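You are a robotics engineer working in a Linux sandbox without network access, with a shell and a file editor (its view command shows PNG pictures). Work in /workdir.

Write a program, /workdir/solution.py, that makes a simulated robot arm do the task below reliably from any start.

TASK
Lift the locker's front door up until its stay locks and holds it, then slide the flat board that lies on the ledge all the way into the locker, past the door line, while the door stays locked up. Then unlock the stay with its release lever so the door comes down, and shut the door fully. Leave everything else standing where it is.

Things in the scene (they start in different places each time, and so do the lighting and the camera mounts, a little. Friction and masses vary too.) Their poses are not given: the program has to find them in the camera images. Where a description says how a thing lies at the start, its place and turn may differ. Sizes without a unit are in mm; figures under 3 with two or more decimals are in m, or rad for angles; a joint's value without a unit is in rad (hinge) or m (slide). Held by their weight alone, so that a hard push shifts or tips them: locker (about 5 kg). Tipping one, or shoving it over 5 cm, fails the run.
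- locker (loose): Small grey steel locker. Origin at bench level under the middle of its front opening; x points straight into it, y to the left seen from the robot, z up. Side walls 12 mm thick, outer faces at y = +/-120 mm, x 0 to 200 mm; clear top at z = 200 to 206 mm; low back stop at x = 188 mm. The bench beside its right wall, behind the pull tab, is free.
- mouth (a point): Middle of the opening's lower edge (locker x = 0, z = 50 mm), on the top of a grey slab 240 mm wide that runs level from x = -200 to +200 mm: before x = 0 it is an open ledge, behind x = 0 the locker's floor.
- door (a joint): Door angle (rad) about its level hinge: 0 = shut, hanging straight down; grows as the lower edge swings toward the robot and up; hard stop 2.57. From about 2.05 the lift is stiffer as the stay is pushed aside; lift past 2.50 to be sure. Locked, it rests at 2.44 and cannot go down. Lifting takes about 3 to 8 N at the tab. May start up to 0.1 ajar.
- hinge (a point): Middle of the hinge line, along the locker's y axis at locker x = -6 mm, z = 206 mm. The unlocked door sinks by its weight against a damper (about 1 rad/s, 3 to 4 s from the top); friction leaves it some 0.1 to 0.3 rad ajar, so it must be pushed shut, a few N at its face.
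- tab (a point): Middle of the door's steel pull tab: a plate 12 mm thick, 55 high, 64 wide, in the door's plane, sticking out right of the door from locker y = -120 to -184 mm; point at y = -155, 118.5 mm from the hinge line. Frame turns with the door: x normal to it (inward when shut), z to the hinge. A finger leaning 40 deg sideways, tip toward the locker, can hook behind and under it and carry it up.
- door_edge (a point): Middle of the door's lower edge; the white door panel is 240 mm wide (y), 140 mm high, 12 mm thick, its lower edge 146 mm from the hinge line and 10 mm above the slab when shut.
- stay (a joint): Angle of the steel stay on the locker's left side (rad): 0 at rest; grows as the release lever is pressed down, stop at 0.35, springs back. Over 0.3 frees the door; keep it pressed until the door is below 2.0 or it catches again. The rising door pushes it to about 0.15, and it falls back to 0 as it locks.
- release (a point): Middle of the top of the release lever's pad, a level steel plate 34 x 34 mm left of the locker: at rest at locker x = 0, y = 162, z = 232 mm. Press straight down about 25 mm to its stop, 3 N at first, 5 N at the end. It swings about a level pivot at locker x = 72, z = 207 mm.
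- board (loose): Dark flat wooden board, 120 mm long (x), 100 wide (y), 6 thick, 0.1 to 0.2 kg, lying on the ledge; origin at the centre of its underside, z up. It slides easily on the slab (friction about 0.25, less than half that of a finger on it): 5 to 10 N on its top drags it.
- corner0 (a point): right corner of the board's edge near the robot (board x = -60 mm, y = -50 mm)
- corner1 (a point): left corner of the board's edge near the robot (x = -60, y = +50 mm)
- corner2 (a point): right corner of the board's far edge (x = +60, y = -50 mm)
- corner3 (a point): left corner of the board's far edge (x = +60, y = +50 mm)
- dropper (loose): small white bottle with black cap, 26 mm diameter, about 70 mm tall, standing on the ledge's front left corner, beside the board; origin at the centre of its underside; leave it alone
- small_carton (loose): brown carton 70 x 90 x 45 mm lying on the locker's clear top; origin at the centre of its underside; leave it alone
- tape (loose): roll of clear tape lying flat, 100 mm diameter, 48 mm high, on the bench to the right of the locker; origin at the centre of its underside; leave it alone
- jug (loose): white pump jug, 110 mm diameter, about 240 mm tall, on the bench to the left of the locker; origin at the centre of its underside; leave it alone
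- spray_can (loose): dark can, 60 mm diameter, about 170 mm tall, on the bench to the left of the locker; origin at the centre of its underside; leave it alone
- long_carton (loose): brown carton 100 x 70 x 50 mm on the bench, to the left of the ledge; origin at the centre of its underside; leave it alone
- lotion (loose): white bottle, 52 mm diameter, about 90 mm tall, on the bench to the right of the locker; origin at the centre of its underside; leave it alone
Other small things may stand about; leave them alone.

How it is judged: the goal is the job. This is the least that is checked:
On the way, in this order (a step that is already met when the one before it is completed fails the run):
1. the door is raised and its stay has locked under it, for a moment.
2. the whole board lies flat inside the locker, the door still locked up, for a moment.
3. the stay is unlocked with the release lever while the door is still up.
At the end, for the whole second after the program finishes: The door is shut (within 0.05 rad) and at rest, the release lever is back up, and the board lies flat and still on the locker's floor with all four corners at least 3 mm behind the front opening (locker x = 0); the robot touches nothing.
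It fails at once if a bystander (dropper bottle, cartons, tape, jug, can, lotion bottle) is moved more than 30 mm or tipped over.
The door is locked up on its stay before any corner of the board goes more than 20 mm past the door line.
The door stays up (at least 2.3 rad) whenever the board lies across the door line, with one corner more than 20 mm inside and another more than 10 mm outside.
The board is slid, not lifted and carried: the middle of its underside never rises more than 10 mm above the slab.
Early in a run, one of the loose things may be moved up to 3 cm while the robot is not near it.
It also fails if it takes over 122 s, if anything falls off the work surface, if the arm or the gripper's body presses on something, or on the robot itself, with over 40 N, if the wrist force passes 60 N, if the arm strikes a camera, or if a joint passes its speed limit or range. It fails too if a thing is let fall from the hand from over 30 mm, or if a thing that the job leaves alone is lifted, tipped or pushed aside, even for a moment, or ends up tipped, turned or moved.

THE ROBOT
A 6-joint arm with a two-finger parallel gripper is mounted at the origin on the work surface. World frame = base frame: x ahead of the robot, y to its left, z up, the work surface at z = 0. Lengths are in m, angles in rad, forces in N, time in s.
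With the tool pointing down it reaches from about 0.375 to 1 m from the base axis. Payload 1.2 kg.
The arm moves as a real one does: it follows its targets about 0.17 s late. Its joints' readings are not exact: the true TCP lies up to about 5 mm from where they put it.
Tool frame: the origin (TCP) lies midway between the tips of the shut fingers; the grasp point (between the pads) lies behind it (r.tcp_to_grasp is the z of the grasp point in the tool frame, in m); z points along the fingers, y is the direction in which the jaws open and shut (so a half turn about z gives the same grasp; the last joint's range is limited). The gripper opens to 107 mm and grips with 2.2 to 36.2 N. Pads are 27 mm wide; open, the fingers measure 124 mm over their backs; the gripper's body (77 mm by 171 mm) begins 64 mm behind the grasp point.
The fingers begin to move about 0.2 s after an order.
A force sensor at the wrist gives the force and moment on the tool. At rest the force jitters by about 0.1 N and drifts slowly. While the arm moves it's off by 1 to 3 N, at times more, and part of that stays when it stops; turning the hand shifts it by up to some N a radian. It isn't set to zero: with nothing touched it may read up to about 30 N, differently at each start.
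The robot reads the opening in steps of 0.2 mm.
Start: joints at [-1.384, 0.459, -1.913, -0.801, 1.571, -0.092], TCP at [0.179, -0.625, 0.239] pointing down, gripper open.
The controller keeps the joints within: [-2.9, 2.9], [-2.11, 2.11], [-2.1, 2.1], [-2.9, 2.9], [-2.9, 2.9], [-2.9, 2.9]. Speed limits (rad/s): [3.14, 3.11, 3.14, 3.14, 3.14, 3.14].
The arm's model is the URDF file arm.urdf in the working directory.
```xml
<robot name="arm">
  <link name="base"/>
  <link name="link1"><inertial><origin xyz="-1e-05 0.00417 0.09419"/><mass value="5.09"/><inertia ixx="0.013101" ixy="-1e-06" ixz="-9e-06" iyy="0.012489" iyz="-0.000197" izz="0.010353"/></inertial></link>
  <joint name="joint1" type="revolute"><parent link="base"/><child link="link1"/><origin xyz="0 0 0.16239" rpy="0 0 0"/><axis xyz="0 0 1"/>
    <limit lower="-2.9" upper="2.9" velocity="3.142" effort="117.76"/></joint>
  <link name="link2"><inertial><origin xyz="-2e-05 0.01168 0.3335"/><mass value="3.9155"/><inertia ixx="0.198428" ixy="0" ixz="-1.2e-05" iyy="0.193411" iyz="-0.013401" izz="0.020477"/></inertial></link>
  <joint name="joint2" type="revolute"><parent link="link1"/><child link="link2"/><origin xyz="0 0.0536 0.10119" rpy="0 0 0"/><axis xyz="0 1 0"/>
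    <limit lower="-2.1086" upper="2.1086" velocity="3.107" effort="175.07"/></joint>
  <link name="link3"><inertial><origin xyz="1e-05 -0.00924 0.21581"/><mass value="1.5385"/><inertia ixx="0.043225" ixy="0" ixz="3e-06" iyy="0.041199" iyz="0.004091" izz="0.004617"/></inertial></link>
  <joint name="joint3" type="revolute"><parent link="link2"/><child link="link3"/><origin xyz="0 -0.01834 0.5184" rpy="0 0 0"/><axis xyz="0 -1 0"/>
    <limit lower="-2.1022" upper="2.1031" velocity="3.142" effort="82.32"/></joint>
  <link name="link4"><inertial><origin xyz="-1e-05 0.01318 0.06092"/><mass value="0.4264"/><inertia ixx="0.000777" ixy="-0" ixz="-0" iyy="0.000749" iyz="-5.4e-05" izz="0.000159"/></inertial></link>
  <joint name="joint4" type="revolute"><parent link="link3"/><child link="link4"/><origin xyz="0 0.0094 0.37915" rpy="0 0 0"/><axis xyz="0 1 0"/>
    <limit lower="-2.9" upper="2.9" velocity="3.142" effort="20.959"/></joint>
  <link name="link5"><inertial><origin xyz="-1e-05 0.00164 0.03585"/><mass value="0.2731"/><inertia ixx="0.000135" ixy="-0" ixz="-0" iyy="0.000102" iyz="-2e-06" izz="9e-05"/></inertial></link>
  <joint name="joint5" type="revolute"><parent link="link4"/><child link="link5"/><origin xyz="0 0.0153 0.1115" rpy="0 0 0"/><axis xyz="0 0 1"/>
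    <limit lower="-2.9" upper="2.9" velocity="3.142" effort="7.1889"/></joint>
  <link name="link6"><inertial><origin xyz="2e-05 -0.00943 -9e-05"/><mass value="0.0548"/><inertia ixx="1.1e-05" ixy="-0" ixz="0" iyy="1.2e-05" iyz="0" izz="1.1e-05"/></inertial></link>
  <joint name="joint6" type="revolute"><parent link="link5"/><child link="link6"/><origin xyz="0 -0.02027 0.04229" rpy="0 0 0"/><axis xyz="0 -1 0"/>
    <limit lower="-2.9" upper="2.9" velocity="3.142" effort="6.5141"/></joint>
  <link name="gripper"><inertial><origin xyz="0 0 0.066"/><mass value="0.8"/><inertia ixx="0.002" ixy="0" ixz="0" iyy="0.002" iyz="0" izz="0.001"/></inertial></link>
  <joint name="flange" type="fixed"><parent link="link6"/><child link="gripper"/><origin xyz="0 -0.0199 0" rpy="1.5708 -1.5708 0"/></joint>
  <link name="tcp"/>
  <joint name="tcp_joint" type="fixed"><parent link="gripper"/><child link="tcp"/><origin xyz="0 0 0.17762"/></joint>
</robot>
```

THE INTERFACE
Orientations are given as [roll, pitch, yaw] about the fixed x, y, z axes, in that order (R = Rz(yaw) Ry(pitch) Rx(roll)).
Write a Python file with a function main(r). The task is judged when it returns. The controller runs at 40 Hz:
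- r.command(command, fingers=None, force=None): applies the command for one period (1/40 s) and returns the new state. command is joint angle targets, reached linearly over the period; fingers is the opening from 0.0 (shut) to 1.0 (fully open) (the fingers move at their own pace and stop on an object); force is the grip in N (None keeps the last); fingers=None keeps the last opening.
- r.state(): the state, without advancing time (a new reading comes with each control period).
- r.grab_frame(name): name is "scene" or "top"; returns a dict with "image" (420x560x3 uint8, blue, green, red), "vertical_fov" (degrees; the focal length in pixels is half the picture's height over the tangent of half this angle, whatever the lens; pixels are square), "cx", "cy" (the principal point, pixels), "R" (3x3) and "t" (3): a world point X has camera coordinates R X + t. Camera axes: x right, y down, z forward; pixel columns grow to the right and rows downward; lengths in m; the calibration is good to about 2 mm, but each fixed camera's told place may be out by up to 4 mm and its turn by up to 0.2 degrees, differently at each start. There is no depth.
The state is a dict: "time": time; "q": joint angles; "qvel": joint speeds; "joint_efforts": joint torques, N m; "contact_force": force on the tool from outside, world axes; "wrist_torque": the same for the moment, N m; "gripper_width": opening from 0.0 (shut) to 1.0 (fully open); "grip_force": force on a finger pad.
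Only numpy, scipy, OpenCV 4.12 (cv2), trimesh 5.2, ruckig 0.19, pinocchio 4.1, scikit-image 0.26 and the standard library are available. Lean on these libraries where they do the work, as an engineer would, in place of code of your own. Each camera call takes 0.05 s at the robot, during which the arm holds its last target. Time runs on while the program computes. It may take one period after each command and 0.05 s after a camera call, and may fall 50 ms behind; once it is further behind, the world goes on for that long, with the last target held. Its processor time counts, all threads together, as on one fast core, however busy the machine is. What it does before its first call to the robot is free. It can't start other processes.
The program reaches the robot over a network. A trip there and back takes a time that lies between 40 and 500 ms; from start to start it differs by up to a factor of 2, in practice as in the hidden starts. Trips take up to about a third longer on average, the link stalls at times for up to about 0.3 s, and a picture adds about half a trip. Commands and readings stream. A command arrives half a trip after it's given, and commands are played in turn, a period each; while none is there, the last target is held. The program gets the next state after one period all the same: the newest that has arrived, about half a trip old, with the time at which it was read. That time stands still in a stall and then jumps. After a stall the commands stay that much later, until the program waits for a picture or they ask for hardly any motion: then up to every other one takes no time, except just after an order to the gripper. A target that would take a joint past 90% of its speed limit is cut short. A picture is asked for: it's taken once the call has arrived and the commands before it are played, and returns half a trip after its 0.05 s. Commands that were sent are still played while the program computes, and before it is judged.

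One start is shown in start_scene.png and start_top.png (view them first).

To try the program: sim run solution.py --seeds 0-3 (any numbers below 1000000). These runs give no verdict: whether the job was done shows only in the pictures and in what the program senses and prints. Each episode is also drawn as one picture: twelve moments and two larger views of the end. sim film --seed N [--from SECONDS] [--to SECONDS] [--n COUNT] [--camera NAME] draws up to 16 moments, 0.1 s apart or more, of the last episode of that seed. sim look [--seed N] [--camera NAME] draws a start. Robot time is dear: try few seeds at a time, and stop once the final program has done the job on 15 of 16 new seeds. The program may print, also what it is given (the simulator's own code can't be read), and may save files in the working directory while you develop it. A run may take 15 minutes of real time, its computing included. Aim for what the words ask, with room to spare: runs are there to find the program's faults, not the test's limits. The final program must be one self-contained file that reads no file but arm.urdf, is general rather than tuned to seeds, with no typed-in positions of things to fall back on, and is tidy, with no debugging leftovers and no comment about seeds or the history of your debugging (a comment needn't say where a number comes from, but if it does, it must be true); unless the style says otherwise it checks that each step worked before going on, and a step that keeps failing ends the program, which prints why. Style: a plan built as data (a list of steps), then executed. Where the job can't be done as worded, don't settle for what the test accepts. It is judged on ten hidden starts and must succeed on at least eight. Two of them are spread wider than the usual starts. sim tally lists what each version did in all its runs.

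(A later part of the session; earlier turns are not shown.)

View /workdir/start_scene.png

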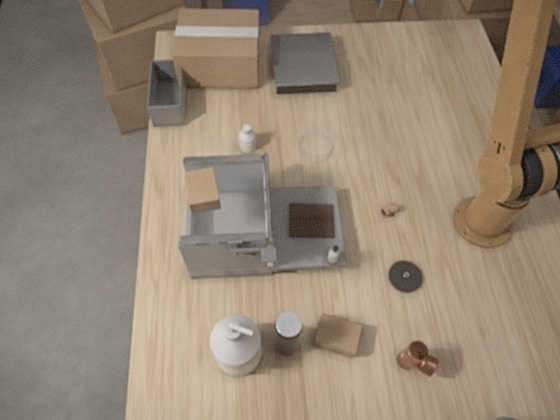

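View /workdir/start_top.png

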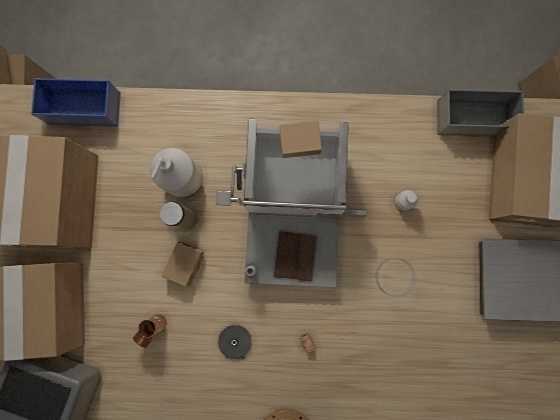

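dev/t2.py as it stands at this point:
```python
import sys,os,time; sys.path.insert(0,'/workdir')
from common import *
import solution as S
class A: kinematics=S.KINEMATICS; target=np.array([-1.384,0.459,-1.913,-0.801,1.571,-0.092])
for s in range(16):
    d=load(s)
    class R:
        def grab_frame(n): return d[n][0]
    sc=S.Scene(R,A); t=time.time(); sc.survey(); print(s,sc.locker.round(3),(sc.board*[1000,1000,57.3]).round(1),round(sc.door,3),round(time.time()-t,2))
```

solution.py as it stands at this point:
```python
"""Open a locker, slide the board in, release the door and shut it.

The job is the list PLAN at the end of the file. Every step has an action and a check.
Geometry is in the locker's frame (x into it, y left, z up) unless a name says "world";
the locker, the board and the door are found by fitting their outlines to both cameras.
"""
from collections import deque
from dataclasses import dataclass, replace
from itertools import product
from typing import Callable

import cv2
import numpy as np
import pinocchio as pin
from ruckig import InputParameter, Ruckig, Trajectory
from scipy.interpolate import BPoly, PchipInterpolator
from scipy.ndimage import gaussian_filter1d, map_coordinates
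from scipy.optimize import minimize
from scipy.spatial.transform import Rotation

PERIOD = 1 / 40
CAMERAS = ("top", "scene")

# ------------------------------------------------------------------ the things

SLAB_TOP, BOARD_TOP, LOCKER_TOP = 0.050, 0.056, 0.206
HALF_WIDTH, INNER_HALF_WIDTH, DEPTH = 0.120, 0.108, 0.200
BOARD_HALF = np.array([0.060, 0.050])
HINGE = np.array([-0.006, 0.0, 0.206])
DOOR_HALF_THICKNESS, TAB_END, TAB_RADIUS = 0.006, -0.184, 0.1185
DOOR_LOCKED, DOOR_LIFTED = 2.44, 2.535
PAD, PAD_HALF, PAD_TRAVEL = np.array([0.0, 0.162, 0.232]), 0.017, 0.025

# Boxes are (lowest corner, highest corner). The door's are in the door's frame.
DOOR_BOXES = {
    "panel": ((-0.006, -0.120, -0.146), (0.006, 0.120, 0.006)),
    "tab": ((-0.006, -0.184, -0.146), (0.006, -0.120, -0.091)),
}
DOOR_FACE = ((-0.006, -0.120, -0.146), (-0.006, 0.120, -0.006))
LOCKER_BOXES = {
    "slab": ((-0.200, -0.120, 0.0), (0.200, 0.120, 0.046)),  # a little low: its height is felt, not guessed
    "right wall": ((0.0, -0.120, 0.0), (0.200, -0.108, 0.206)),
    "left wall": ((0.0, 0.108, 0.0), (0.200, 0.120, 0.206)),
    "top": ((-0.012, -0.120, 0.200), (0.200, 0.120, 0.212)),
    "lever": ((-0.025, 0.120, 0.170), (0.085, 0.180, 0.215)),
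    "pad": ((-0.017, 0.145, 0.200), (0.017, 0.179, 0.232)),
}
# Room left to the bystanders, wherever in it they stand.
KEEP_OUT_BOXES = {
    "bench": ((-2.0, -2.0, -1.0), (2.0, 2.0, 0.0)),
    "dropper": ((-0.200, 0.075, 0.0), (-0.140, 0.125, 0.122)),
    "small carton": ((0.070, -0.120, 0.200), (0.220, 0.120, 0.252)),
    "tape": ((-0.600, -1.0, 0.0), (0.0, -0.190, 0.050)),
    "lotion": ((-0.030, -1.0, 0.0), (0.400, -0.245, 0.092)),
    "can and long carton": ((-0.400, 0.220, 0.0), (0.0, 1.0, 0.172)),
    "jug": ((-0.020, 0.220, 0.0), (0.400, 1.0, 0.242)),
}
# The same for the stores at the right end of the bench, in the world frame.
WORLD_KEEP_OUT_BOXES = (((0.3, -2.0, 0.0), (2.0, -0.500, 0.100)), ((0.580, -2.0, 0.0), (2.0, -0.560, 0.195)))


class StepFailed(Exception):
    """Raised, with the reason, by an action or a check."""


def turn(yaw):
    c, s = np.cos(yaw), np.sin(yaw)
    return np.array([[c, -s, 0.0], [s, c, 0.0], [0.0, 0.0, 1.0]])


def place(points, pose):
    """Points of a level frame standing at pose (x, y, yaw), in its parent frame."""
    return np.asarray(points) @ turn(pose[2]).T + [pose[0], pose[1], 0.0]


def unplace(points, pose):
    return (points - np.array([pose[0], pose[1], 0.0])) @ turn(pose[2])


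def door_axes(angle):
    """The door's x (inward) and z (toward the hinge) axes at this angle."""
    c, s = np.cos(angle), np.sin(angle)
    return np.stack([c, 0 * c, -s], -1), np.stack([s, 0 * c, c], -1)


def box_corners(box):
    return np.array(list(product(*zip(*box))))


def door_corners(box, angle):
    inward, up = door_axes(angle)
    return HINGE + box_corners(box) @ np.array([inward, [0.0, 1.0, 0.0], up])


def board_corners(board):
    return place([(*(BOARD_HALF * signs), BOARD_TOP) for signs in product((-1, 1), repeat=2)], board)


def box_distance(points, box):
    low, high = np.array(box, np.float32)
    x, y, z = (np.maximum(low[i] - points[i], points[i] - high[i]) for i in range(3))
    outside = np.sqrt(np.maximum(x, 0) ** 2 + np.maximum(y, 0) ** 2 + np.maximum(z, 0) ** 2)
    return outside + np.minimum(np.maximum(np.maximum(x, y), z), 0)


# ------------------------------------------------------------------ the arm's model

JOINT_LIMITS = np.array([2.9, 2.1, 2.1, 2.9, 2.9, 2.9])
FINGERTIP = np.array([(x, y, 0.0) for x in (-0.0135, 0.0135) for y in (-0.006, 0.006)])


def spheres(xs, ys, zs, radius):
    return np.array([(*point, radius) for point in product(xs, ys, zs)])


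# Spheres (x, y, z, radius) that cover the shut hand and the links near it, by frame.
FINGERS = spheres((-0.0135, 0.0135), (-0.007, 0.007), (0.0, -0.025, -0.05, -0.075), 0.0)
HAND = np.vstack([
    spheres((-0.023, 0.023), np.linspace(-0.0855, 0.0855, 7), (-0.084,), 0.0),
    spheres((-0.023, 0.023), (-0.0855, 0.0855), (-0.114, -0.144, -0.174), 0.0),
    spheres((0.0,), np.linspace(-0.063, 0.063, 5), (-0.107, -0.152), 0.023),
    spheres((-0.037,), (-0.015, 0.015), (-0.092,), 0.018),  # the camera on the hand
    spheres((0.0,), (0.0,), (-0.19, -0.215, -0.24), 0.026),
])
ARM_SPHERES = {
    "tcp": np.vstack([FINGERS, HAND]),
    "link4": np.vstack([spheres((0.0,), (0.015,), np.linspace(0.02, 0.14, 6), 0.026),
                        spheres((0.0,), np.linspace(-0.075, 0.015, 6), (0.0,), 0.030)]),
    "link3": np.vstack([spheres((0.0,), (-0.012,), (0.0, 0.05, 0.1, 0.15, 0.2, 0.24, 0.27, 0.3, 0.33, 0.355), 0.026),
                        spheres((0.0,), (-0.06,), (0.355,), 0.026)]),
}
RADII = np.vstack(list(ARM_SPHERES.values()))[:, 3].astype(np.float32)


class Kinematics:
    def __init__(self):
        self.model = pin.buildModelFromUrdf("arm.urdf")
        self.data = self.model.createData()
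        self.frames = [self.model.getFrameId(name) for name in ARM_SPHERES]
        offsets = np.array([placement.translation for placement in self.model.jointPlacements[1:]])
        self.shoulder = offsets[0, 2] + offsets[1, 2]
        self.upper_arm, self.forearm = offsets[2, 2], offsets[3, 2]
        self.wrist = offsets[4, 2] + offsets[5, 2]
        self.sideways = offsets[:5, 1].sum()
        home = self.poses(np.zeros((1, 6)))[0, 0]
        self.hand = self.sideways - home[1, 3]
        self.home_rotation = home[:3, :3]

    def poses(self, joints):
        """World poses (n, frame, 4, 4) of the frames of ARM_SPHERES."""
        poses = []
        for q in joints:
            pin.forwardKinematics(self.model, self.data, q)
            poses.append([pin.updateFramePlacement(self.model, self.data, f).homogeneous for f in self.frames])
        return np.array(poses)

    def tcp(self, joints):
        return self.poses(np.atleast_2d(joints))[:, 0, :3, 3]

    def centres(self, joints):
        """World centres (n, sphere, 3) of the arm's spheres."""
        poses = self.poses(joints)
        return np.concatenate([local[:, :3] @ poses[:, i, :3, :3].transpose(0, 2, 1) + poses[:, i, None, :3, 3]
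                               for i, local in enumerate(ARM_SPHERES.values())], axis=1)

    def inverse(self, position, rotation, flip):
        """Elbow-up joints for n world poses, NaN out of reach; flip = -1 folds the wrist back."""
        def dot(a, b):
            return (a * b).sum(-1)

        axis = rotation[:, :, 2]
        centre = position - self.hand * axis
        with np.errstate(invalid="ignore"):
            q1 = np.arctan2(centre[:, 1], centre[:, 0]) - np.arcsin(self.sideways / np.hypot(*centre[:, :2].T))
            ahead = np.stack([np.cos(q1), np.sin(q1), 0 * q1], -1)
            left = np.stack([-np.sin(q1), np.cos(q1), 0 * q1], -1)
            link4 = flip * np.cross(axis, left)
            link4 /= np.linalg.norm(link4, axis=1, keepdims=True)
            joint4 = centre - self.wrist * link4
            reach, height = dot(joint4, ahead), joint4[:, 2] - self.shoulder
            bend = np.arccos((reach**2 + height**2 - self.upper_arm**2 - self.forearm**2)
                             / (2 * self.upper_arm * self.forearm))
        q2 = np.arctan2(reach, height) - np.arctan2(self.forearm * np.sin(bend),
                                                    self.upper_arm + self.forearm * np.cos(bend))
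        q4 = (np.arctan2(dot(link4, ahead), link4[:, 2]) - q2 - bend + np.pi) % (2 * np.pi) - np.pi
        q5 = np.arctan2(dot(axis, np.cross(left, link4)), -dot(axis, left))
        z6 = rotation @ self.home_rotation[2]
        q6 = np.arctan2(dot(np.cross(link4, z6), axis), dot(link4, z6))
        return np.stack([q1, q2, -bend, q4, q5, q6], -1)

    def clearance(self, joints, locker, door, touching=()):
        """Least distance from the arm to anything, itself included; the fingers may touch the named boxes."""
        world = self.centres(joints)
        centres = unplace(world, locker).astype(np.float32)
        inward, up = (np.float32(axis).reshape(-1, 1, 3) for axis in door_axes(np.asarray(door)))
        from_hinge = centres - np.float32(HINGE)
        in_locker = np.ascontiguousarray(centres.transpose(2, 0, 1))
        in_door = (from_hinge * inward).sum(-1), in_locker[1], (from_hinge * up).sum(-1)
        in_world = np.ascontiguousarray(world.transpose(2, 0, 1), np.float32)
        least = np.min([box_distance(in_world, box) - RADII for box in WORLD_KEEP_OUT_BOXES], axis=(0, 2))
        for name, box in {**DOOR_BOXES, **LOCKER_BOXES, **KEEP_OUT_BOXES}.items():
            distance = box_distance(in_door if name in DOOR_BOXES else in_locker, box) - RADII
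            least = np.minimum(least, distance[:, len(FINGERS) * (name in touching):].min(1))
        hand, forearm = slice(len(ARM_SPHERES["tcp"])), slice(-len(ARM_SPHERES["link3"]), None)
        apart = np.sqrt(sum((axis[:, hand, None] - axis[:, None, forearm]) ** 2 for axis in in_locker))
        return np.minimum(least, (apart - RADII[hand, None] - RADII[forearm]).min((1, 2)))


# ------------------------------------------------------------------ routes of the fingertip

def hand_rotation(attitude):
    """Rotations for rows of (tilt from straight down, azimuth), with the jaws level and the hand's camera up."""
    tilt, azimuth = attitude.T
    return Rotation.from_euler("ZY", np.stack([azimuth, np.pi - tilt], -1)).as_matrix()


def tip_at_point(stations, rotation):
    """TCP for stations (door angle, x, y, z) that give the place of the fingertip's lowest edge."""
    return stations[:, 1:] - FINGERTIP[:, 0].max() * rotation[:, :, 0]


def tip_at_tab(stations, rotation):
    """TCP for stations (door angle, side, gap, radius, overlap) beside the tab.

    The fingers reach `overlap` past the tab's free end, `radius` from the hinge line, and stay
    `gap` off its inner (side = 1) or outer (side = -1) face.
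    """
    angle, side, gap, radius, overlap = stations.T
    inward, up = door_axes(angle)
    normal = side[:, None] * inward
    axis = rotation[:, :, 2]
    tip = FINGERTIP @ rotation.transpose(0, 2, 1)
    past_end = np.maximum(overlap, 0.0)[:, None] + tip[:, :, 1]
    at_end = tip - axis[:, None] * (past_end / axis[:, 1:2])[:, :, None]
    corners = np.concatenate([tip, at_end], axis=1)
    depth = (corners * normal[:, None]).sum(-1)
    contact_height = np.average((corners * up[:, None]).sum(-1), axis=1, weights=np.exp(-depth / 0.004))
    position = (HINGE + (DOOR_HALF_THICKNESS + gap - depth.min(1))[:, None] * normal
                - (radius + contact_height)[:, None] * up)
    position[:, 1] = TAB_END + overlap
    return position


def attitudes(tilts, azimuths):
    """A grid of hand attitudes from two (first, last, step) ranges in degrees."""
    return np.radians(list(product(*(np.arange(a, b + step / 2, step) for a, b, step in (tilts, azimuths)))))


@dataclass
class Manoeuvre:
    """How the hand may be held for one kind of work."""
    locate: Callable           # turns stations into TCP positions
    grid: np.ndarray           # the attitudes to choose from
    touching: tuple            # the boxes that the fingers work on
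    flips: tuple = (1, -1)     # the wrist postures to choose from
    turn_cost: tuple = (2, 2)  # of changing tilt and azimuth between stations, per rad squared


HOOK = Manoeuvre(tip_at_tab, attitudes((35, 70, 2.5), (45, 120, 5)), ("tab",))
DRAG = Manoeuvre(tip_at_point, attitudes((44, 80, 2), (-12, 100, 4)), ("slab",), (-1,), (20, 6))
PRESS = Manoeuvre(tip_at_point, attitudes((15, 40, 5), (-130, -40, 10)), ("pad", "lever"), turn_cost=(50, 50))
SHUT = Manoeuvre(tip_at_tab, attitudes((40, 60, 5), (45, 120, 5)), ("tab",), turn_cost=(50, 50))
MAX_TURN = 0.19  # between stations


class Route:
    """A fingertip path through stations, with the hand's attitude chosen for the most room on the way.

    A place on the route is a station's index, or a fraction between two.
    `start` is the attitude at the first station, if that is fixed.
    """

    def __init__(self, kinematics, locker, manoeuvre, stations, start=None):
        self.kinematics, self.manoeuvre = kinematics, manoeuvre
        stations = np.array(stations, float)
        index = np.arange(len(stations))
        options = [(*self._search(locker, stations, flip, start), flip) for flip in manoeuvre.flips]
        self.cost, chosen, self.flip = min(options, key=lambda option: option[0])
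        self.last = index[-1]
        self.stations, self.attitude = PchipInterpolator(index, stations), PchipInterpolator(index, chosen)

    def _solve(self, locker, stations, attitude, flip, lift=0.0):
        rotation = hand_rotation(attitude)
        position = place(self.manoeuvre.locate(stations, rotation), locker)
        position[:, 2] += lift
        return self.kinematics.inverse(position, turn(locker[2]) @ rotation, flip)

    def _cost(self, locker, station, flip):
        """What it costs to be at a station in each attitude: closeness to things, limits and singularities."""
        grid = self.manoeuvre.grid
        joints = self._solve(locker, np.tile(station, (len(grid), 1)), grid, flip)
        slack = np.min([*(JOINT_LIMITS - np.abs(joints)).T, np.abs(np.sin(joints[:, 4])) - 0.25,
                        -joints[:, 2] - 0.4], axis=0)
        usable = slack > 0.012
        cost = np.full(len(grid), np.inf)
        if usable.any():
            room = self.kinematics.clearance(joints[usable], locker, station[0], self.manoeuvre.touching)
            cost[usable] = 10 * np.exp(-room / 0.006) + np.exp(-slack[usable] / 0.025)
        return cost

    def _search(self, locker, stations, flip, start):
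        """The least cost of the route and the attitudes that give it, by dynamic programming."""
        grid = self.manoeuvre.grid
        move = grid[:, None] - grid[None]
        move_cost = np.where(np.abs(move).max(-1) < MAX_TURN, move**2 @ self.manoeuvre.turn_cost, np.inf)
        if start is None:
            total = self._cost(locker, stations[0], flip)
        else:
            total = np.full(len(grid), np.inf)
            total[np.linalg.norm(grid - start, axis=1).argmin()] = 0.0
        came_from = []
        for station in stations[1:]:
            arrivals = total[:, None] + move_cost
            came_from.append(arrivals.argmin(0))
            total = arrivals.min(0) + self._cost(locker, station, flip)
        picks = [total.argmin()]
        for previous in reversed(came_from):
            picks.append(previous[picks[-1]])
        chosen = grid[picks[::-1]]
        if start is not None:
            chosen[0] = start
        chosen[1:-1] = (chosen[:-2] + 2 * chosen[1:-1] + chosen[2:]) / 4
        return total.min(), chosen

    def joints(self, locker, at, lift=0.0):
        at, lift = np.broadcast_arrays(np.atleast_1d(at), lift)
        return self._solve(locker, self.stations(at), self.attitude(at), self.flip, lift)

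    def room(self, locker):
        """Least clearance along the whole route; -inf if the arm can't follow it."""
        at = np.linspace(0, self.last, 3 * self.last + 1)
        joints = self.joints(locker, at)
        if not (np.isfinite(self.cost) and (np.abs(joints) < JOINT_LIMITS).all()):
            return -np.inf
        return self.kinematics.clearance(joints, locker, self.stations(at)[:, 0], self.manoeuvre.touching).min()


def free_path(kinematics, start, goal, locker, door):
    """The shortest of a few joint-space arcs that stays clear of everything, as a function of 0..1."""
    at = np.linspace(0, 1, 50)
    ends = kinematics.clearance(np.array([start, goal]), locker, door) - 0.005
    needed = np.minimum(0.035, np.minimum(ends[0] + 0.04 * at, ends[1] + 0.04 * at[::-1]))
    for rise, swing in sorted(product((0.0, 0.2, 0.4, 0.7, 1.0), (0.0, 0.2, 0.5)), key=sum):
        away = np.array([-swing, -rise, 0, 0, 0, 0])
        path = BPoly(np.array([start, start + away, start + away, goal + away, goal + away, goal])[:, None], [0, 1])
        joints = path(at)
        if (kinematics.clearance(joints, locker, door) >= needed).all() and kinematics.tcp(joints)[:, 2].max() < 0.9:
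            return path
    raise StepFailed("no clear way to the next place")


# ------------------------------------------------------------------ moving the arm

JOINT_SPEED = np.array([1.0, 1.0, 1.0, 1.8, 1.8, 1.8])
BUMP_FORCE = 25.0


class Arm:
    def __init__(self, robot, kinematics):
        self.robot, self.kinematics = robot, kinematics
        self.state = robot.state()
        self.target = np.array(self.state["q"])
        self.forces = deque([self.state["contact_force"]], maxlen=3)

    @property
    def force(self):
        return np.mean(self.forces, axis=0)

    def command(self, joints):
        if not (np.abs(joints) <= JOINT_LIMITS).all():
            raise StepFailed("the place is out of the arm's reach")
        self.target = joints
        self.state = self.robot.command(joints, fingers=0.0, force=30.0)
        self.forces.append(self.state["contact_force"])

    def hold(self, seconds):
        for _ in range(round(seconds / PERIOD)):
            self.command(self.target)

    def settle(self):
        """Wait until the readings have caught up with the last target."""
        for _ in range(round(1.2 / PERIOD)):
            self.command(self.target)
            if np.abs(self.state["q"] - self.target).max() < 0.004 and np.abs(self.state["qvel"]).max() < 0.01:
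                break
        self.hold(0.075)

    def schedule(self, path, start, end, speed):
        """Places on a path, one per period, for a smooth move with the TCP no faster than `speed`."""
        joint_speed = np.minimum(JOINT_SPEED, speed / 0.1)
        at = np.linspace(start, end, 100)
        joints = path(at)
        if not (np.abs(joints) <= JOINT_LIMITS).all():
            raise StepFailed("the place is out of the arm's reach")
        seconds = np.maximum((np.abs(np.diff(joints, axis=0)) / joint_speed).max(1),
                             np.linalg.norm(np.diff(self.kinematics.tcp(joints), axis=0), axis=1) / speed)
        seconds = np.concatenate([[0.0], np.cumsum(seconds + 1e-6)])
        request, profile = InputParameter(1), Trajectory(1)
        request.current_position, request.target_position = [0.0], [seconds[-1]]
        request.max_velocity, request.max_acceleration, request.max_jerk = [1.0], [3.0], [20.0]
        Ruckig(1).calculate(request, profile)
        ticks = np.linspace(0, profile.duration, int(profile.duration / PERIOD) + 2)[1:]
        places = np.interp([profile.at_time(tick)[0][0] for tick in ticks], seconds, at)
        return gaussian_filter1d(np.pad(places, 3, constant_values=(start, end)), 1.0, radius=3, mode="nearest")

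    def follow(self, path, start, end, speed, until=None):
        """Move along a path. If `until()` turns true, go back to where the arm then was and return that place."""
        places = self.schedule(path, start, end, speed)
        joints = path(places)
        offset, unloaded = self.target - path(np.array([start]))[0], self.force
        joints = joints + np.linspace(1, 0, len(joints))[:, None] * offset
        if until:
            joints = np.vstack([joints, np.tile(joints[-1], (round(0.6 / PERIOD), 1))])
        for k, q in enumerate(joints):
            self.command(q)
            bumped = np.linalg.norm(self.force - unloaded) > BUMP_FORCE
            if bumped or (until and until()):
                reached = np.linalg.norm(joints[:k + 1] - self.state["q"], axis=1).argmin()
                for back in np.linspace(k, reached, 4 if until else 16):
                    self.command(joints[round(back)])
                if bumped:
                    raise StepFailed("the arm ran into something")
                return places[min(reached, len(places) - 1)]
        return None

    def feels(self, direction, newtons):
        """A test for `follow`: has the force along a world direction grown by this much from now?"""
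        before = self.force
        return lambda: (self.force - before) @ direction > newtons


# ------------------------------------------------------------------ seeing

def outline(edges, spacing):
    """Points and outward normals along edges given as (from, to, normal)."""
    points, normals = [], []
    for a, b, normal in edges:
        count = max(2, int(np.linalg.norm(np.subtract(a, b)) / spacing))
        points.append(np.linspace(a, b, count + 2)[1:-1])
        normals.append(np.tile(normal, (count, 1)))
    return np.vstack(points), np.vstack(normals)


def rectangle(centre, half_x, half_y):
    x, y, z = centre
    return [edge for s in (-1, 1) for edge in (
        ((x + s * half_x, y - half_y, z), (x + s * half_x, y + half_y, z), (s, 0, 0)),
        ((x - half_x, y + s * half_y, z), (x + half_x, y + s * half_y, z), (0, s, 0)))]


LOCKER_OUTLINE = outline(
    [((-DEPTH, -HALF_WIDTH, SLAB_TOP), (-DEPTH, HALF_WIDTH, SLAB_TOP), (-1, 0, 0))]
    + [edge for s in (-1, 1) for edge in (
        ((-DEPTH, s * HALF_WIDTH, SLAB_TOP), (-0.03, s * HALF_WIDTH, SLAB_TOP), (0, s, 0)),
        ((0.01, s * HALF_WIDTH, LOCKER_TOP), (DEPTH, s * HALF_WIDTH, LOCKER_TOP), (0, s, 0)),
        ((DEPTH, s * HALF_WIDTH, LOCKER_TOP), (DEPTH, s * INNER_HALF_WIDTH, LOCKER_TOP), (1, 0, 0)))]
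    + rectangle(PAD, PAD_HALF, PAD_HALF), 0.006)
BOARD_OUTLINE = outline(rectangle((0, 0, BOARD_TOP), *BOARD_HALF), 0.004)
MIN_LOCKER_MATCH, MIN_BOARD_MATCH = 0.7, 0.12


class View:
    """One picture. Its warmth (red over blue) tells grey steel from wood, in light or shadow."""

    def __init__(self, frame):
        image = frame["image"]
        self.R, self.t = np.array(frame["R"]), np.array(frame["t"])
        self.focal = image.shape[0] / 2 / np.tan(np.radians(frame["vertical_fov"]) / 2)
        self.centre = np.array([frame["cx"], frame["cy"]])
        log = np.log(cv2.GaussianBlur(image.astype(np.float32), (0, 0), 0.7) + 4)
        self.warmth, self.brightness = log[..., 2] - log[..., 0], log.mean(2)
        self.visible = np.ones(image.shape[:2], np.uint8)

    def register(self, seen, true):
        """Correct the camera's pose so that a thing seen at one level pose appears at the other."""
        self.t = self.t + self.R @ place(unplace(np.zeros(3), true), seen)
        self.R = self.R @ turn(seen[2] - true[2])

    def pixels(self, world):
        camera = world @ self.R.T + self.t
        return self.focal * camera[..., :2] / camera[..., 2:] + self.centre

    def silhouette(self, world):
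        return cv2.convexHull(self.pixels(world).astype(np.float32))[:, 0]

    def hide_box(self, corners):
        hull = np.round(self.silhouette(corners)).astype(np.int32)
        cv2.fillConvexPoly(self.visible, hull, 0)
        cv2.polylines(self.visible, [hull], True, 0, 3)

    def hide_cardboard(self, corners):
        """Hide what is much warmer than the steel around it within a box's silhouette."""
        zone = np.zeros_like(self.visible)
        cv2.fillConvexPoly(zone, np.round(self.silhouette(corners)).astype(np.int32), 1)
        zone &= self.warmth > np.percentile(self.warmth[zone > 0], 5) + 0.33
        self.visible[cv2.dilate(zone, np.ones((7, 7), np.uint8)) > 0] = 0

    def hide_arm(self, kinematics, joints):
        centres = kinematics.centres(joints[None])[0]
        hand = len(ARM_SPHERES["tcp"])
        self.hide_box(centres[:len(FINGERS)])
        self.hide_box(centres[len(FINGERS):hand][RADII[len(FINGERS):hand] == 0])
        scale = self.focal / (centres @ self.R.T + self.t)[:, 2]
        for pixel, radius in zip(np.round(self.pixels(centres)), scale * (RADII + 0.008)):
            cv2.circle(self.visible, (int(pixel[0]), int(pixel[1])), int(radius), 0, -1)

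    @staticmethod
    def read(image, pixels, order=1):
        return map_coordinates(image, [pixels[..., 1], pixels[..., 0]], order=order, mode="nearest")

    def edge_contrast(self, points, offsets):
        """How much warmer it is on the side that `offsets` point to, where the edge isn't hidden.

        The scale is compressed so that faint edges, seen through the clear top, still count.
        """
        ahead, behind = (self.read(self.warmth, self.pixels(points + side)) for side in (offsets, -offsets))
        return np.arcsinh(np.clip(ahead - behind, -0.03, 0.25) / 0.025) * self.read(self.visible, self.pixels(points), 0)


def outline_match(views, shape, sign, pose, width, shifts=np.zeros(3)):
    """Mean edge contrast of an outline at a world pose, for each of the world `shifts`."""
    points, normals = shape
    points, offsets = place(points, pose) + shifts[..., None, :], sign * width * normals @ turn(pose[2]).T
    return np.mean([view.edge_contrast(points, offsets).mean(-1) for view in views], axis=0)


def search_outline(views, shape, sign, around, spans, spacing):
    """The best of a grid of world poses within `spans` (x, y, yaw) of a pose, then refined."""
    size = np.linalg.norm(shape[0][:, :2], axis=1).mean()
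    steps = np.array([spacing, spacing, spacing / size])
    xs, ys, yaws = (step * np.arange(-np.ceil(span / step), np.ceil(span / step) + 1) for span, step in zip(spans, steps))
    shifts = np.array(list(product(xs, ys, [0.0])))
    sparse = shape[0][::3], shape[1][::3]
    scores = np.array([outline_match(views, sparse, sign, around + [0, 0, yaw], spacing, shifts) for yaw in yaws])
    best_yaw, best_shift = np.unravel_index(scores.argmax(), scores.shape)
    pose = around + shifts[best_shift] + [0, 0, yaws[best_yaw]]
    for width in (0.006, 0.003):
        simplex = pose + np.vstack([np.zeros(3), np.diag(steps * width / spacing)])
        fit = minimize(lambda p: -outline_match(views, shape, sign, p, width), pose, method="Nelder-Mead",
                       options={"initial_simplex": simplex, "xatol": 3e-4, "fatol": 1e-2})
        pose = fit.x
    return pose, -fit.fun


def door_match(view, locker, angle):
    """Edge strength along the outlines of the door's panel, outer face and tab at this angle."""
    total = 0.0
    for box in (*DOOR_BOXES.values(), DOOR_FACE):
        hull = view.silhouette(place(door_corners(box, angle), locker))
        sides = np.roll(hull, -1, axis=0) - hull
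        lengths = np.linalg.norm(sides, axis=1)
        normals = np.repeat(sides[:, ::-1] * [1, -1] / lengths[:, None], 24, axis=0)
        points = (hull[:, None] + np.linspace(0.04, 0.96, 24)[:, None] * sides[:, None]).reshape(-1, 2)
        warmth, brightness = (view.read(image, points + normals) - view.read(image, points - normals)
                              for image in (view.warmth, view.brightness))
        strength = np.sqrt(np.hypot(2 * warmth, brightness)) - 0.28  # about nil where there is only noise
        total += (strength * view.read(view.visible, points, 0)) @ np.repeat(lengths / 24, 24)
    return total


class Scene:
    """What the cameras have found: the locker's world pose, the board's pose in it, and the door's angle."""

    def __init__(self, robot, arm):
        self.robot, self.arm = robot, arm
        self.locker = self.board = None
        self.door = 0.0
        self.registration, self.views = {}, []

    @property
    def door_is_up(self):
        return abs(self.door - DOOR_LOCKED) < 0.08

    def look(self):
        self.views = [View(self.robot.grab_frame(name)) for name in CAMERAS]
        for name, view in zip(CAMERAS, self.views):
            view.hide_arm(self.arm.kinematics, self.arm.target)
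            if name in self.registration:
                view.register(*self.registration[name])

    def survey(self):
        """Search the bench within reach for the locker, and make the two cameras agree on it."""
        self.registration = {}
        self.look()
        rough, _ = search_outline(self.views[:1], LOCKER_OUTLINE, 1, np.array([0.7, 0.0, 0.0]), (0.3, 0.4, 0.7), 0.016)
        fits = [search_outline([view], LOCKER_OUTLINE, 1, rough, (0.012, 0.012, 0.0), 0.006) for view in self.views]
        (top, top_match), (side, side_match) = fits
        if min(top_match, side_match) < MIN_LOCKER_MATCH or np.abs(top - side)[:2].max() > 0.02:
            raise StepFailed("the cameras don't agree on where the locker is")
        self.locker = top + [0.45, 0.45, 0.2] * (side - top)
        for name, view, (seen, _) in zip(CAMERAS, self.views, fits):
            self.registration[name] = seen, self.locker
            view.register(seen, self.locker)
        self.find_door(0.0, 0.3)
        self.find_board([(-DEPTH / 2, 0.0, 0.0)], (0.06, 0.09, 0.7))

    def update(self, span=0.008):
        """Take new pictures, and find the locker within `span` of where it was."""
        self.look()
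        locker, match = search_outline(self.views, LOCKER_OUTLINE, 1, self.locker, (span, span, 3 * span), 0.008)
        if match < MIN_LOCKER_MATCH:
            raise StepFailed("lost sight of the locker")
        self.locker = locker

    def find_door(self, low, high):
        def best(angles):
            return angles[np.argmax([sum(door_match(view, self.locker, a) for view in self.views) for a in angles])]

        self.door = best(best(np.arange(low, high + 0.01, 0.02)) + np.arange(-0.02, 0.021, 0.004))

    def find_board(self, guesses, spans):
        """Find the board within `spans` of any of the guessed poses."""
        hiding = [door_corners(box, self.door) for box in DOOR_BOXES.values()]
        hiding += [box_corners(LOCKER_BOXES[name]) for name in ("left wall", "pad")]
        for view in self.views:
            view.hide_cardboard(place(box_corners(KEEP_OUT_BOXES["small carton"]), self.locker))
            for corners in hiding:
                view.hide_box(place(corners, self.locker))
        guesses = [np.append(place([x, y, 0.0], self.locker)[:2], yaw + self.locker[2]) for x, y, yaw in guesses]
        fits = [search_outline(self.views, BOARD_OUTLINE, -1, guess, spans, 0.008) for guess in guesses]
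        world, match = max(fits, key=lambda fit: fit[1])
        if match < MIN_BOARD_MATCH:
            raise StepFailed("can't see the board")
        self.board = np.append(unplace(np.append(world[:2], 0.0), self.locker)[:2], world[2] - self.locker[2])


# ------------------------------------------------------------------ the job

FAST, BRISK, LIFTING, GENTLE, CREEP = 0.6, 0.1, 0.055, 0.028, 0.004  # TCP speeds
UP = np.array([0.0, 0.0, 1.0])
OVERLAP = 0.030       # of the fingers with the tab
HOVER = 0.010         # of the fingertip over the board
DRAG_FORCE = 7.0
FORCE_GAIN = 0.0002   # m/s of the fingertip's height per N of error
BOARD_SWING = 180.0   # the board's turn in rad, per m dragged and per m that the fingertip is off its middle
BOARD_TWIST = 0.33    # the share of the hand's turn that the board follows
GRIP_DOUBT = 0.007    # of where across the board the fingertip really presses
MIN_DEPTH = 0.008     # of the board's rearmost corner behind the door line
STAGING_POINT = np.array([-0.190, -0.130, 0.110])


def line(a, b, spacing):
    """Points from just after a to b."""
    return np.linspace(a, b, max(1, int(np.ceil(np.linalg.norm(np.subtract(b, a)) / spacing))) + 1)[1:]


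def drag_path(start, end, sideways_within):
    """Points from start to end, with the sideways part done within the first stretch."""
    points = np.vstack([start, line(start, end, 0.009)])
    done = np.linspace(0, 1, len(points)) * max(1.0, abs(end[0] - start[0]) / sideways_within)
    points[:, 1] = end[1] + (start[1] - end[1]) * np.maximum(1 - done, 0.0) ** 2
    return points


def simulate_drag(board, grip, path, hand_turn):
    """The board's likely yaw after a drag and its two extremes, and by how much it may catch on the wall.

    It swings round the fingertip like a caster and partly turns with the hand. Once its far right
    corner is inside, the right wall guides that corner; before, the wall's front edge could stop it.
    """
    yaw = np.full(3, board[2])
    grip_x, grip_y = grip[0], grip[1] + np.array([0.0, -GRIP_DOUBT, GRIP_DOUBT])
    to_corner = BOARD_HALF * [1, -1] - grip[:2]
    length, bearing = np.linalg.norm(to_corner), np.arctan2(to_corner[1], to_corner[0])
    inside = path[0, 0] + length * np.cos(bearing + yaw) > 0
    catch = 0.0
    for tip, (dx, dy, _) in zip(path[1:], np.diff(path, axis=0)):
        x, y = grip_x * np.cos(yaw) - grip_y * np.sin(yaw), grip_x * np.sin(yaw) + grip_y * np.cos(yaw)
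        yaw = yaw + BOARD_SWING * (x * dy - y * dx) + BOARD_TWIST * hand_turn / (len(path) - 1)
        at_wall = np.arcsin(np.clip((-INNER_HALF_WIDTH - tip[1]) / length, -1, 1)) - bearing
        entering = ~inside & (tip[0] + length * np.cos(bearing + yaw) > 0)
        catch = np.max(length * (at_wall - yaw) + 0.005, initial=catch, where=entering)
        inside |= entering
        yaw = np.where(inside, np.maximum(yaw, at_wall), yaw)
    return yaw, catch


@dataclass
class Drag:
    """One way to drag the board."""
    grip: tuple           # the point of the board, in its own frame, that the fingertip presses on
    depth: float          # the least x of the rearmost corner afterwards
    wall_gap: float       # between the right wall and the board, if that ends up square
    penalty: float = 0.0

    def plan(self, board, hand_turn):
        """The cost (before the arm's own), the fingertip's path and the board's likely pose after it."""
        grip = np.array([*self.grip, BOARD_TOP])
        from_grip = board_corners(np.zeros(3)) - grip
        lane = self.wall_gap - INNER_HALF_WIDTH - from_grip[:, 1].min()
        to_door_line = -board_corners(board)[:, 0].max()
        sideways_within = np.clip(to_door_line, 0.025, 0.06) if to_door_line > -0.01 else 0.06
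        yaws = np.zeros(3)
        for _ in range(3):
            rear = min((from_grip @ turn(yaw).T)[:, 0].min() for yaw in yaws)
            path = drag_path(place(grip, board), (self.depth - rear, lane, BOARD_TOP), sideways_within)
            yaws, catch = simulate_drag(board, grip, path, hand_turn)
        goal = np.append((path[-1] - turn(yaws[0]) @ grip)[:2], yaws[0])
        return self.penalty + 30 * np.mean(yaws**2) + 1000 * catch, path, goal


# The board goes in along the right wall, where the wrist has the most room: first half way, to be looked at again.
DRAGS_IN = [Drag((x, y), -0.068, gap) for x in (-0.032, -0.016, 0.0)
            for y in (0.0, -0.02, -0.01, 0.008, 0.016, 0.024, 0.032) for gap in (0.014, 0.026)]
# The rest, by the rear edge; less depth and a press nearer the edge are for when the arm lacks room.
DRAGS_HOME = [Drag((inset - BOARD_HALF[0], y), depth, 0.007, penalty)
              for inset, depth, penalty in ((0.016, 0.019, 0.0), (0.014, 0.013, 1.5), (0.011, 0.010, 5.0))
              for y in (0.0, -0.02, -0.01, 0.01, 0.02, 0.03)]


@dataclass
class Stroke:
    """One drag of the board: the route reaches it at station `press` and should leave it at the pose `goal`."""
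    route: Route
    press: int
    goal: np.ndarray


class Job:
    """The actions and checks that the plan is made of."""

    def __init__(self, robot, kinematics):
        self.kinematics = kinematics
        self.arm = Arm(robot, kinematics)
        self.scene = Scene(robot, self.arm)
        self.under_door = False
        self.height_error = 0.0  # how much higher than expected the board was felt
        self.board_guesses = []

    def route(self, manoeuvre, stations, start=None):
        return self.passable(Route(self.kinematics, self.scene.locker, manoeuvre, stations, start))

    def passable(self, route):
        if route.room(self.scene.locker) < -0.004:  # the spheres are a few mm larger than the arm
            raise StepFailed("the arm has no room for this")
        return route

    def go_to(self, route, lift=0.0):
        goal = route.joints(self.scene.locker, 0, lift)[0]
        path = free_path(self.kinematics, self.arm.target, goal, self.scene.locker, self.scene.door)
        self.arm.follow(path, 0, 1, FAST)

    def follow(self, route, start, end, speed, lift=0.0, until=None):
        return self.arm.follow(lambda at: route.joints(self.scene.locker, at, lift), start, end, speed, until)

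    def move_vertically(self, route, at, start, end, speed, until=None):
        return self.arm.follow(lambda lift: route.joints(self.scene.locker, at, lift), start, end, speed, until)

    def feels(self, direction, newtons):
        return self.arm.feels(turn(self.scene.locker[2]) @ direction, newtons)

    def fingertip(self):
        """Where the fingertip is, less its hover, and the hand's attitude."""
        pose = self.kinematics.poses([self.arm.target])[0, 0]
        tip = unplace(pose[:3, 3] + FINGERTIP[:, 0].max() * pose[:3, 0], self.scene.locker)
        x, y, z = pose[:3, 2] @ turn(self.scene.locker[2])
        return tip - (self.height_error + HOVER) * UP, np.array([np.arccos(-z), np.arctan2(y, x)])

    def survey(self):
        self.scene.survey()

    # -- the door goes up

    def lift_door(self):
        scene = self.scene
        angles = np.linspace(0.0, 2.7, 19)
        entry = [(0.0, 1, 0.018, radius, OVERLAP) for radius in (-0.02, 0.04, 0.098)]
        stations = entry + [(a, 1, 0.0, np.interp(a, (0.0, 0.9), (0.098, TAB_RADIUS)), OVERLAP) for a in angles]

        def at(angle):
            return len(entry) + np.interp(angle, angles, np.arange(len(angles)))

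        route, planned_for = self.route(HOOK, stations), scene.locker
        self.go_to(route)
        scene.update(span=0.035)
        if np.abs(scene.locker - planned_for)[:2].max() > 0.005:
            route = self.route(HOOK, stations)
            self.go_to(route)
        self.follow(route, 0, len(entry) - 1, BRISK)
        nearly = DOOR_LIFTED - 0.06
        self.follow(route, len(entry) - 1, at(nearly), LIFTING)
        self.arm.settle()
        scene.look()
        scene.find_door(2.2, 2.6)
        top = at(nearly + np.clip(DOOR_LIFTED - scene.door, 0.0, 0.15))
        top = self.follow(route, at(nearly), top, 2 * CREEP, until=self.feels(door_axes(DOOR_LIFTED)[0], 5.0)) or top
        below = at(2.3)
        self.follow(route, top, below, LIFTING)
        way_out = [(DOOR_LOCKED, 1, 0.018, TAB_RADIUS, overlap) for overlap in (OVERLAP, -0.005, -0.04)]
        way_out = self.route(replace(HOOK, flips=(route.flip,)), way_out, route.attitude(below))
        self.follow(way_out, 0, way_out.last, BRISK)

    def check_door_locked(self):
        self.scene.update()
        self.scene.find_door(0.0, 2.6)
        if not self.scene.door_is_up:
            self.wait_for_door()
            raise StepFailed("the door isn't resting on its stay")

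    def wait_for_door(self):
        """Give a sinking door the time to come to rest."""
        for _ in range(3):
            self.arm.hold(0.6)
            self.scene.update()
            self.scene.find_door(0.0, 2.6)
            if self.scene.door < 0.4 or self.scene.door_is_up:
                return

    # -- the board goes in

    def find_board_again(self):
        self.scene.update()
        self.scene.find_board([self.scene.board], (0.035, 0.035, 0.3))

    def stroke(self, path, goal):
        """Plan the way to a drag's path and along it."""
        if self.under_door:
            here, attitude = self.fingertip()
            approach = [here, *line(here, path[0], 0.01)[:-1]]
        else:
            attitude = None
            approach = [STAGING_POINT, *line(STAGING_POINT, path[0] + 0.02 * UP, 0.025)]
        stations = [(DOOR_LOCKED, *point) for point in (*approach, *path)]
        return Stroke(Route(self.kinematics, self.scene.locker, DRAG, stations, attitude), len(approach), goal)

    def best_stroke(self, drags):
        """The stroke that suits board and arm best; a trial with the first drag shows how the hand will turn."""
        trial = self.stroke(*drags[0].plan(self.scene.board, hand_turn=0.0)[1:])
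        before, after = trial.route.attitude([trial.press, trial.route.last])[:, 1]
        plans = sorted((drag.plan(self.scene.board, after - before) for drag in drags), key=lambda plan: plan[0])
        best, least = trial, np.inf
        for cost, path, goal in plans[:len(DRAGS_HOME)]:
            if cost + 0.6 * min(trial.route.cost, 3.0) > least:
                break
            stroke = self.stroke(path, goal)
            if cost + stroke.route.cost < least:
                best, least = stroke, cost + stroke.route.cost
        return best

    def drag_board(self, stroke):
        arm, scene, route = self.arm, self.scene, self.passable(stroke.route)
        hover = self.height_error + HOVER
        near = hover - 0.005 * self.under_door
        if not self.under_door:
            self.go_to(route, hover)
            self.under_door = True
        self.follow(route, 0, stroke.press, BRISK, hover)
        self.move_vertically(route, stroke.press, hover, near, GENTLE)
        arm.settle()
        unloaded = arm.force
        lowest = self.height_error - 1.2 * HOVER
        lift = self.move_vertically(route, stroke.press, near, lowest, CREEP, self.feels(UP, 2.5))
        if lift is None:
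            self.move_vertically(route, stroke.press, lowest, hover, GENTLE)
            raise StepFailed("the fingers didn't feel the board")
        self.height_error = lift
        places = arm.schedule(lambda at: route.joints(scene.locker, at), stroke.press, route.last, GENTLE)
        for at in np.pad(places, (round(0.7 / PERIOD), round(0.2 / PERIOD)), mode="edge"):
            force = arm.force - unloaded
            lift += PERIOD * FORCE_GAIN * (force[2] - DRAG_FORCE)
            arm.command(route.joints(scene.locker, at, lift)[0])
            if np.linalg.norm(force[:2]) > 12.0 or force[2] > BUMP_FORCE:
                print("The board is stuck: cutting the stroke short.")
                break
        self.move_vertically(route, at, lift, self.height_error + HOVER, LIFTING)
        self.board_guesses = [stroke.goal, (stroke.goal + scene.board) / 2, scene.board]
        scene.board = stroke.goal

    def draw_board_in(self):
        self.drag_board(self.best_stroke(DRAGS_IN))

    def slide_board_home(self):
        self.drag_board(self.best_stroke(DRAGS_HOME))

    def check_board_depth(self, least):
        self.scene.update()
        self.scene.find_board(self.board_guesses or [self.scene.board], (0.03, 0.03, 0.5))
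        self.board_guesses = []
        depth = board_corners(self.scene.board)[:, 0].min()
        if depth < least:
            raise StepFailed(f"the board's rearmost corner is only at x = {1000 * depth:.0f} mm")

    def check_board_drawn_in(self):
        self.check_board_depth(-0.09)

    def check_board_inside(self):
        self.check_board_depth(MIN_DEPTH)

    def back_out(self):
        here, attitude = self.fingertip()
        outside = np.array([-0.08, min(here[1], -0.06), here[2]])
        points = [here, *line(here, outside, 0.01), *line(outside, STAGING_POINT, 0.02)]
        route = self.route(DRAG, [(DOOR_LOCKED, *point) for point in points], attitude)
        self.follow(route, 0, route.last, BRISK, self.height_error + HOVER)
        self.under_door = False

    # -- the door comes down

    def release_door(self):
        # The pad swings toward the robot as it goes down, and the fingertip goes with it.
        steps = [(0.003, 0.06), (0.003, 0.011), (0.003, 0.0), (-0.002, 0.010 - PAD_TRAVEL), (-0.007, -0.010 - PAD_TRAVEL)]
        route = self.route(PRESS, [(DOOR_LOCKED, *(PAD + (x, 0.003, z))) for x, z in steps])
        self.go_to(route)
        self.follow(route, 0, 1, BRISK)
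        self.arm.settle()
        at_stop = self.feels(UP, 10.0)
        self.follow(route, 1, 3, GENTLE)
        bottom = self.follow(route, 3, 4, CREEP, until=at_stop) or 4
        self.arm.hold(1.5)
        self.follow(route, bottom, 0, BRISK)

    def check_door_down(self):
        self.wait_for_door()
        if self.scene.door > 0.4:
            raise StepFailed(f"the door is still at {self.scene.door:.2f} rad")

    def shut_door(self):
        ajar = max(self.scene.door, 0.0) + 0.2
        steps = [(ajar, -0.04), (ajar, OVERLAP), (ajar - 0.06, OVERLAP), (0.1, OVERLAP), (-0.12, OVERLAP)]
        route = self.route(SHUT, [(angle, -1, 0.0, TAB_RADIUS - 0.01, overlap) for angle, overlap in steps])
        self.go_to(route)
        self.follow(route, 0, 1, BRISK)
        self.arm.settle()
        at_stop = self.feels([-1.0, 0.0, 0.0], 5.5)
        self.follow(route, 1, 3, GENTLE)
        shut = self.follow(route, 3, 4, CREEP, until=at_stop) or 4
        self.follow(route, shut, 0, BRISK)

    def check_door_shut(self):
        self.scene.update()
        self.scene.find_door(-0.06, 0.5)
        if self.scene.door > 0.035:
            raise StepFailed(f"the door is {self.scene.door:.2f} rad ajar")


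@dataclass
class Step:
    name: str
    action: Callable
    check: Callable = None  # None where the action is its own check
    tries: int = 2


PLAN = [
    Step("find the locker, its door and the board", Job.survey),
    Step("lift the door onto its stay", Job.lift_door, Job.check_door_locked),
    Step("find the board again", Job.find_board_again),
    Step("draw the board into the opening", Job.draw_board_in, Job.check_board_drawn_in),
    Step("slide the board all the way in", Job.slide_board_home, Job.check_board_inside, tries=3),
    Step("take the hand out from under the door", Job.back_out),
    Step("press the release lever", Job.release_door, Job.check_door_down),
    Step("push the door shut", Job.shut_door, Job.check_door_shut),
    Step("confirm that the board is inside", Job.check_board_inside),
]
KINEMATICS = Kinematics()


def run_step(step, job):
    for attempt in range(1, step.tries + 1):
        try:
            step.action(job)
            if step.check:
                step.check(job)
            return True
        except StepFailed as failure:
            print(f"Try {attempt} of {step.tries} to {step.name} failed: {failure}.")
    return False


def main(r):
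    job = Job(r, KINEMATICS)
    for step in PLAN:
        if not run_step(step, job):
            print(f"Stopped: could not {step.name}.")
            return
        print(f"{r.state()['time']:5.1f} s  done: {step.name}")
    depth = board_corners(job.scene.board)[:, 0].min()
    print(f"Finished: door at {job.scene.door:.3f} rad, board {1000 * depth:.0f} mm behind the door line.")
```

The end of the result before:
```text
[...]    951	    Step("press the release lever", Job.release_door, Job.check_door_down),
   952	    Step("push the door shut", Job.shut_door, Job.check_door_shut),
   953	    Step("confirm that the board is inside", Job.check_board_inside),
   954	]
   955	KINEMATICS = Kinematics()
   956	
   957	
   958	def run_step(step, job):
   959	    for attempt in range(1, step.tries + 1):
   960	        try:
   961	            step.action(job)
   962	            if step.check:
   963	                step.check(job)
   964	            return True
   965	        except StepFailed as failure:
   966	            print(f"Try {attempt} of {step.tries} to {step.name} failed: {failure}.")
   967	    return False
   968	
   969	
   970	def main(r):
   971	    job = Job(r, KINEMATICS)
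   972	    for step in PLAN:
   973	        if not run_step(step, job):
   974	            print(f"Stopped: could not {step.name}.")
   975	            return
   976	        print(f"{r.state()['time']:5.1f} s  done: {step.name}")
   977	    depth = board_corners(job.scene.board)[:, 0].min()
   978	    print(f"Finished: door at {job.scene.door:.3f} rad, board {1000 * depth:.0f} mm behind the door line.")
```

```bash
cd /workdir && python - <<'EOF'
s=open('solution.py').read()
def rep(a,b):
    global s
    assert s.count(a)==1,a
    s=s.replace(a,b)
rep("The job is the list PLAN at the end of the file. Every step has an action and a check.",
    "The job is the list PLAN at the end of the file. A step's action fails if it sees or feels something\nwrong; a step that moves a thing is followed by a check of the result in the pictures.")
rep('''def unplace(points, pose):
''','''def unplace(points, pose):
    """The inverse of `place`."""
''')
rep('''        return np.arcsinh(np.clip(ahead - behind, -0.03, 0.25) / 0.025) * self.read(self.visible, self.pixels(points), 0)
''','''        contrast = np.arcsinh(np.clip(ahead - behind, -0.03, 0.25) / 0.025)
        return contrast * self.read(self.visible, self.pixels(points), 0)
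''')
rep('''    """Mean edge contrast of an outline at a world pose, for each of the world `shifts`."""
''','''    """Mean edge contrast of an outline at a world pose, for each of the world `shifts`.

    `sign` is 1 for a thing that is colder than its surroundings, -1 for one that is warmer.
    """
''')
rep('''    xs, ys, yaws = (step * np.arange(-np.ceil(span / step), np.ceil(span / step) + 1) for span, step in zip(spans, steps))
''','''    xs, ys, yaws = (step * np.arange(-count, count + 1) for count, step in zip(np.ceil(spans / steps), steps))
''')
rep('''        steps = [(0.003, 0.06), (0.003, 0.011), (0.003, 0.0), (-0.002, 0.010 - PAD_TRAVEL), (-0.007, -0.010 - PAD_TRAVEL)]
''','''        steps = [(0.003, 0.06), (0.003, 0.011), (0.003, 0.0),
                 (-0.002, 0.010 - PAD_TRAVEL), (-0.007, -0.010 - PAD_TRAVEL)]
''')
rep("plans[:len(DRAGS_HOME)]","plans[:MAX_ROUTES]")
rep('''STAGING_POINT = np''','''MAX_ROUTES = 18       # worked out for one stroke
STAGING_POINT = np''')
rep("  # the spheres are a few mm larger than the arm","  # the spheres and boxes are drawn generously")
open('solution.py','w').write(s)
EOF
awk 'length>120{print FILENAME": "FNR}' solution.py; python -c "import solution"; cat dev/rec.py; sim tally | tail -20
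```

```text
import numpy as np, pickle, sys, traceback
ns={'__name__':'sol'}
import types
M=types.ModuleType('sol'); sys.modules['sol']=M
exec(compile(open('solution.py').read(),'solution.py','exec'),M.__dict__)
class W:
    def __init__(s,r): s.r=r; s.log=[]; s.fr=[]; s.q=None
    def state(s): return s.r.state()
    def command(s,q,**k):
        st=s.r.command(q,**k); s.log.append((np.array(q),st)); s.q=np.array(q); return st
    def grab_frame(s,n):
        f=s.r.grab_frame(n); sc=s.job.scene; s.fr.append(dict(name=n,frame=f,t=s.r.state()['time'],q=s.job.arm.target.copy(),locker=sc.locker,board=sc.board,door=sc.door)); return f
def main(r):
    w=W(r); J=M.Job.__init__
    def init(self,*a): J(self,*a); w.job=self
    M.Job.__init__=init
    try: M.main(w)
    except Exception: traceback.print_exc(file=sys.stdout)
    k=int(abs(w.fr[0]['frame']['t'][1])*1e7)
    pickle.dump(dict(log=w.log,fr=w.fr,reg=w.job.scene.registration),open('data/r%d.pkl'%k,'wb')); print('saved',k)
version 1, dev/grab.py: 1 runs, on seeds 0; peak wrist force 0 N, highest fall 0 mm, largest shift of a thing to be left alone 0 mm
version 2, dev/grab.py: 16 runs, on seeds 0-15; peak wrist force 0 N, highest fall 0 mm, largest shift of a thing to be left alone 0 mm
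version 3, dev/probe.py: 1 runs, on seeds 0; peak wrist force 1 N, highest fall 0 mm, largest shift of a thing to be left alone 0 mm
version 4, dev/rec.py: 11 runs, on seeds 0,3-11,15; peak wrist force 18 N, highest fall 0 mm, largest shift of a thing to be left alone 1 mm
The program as it stands hasn't run.
```

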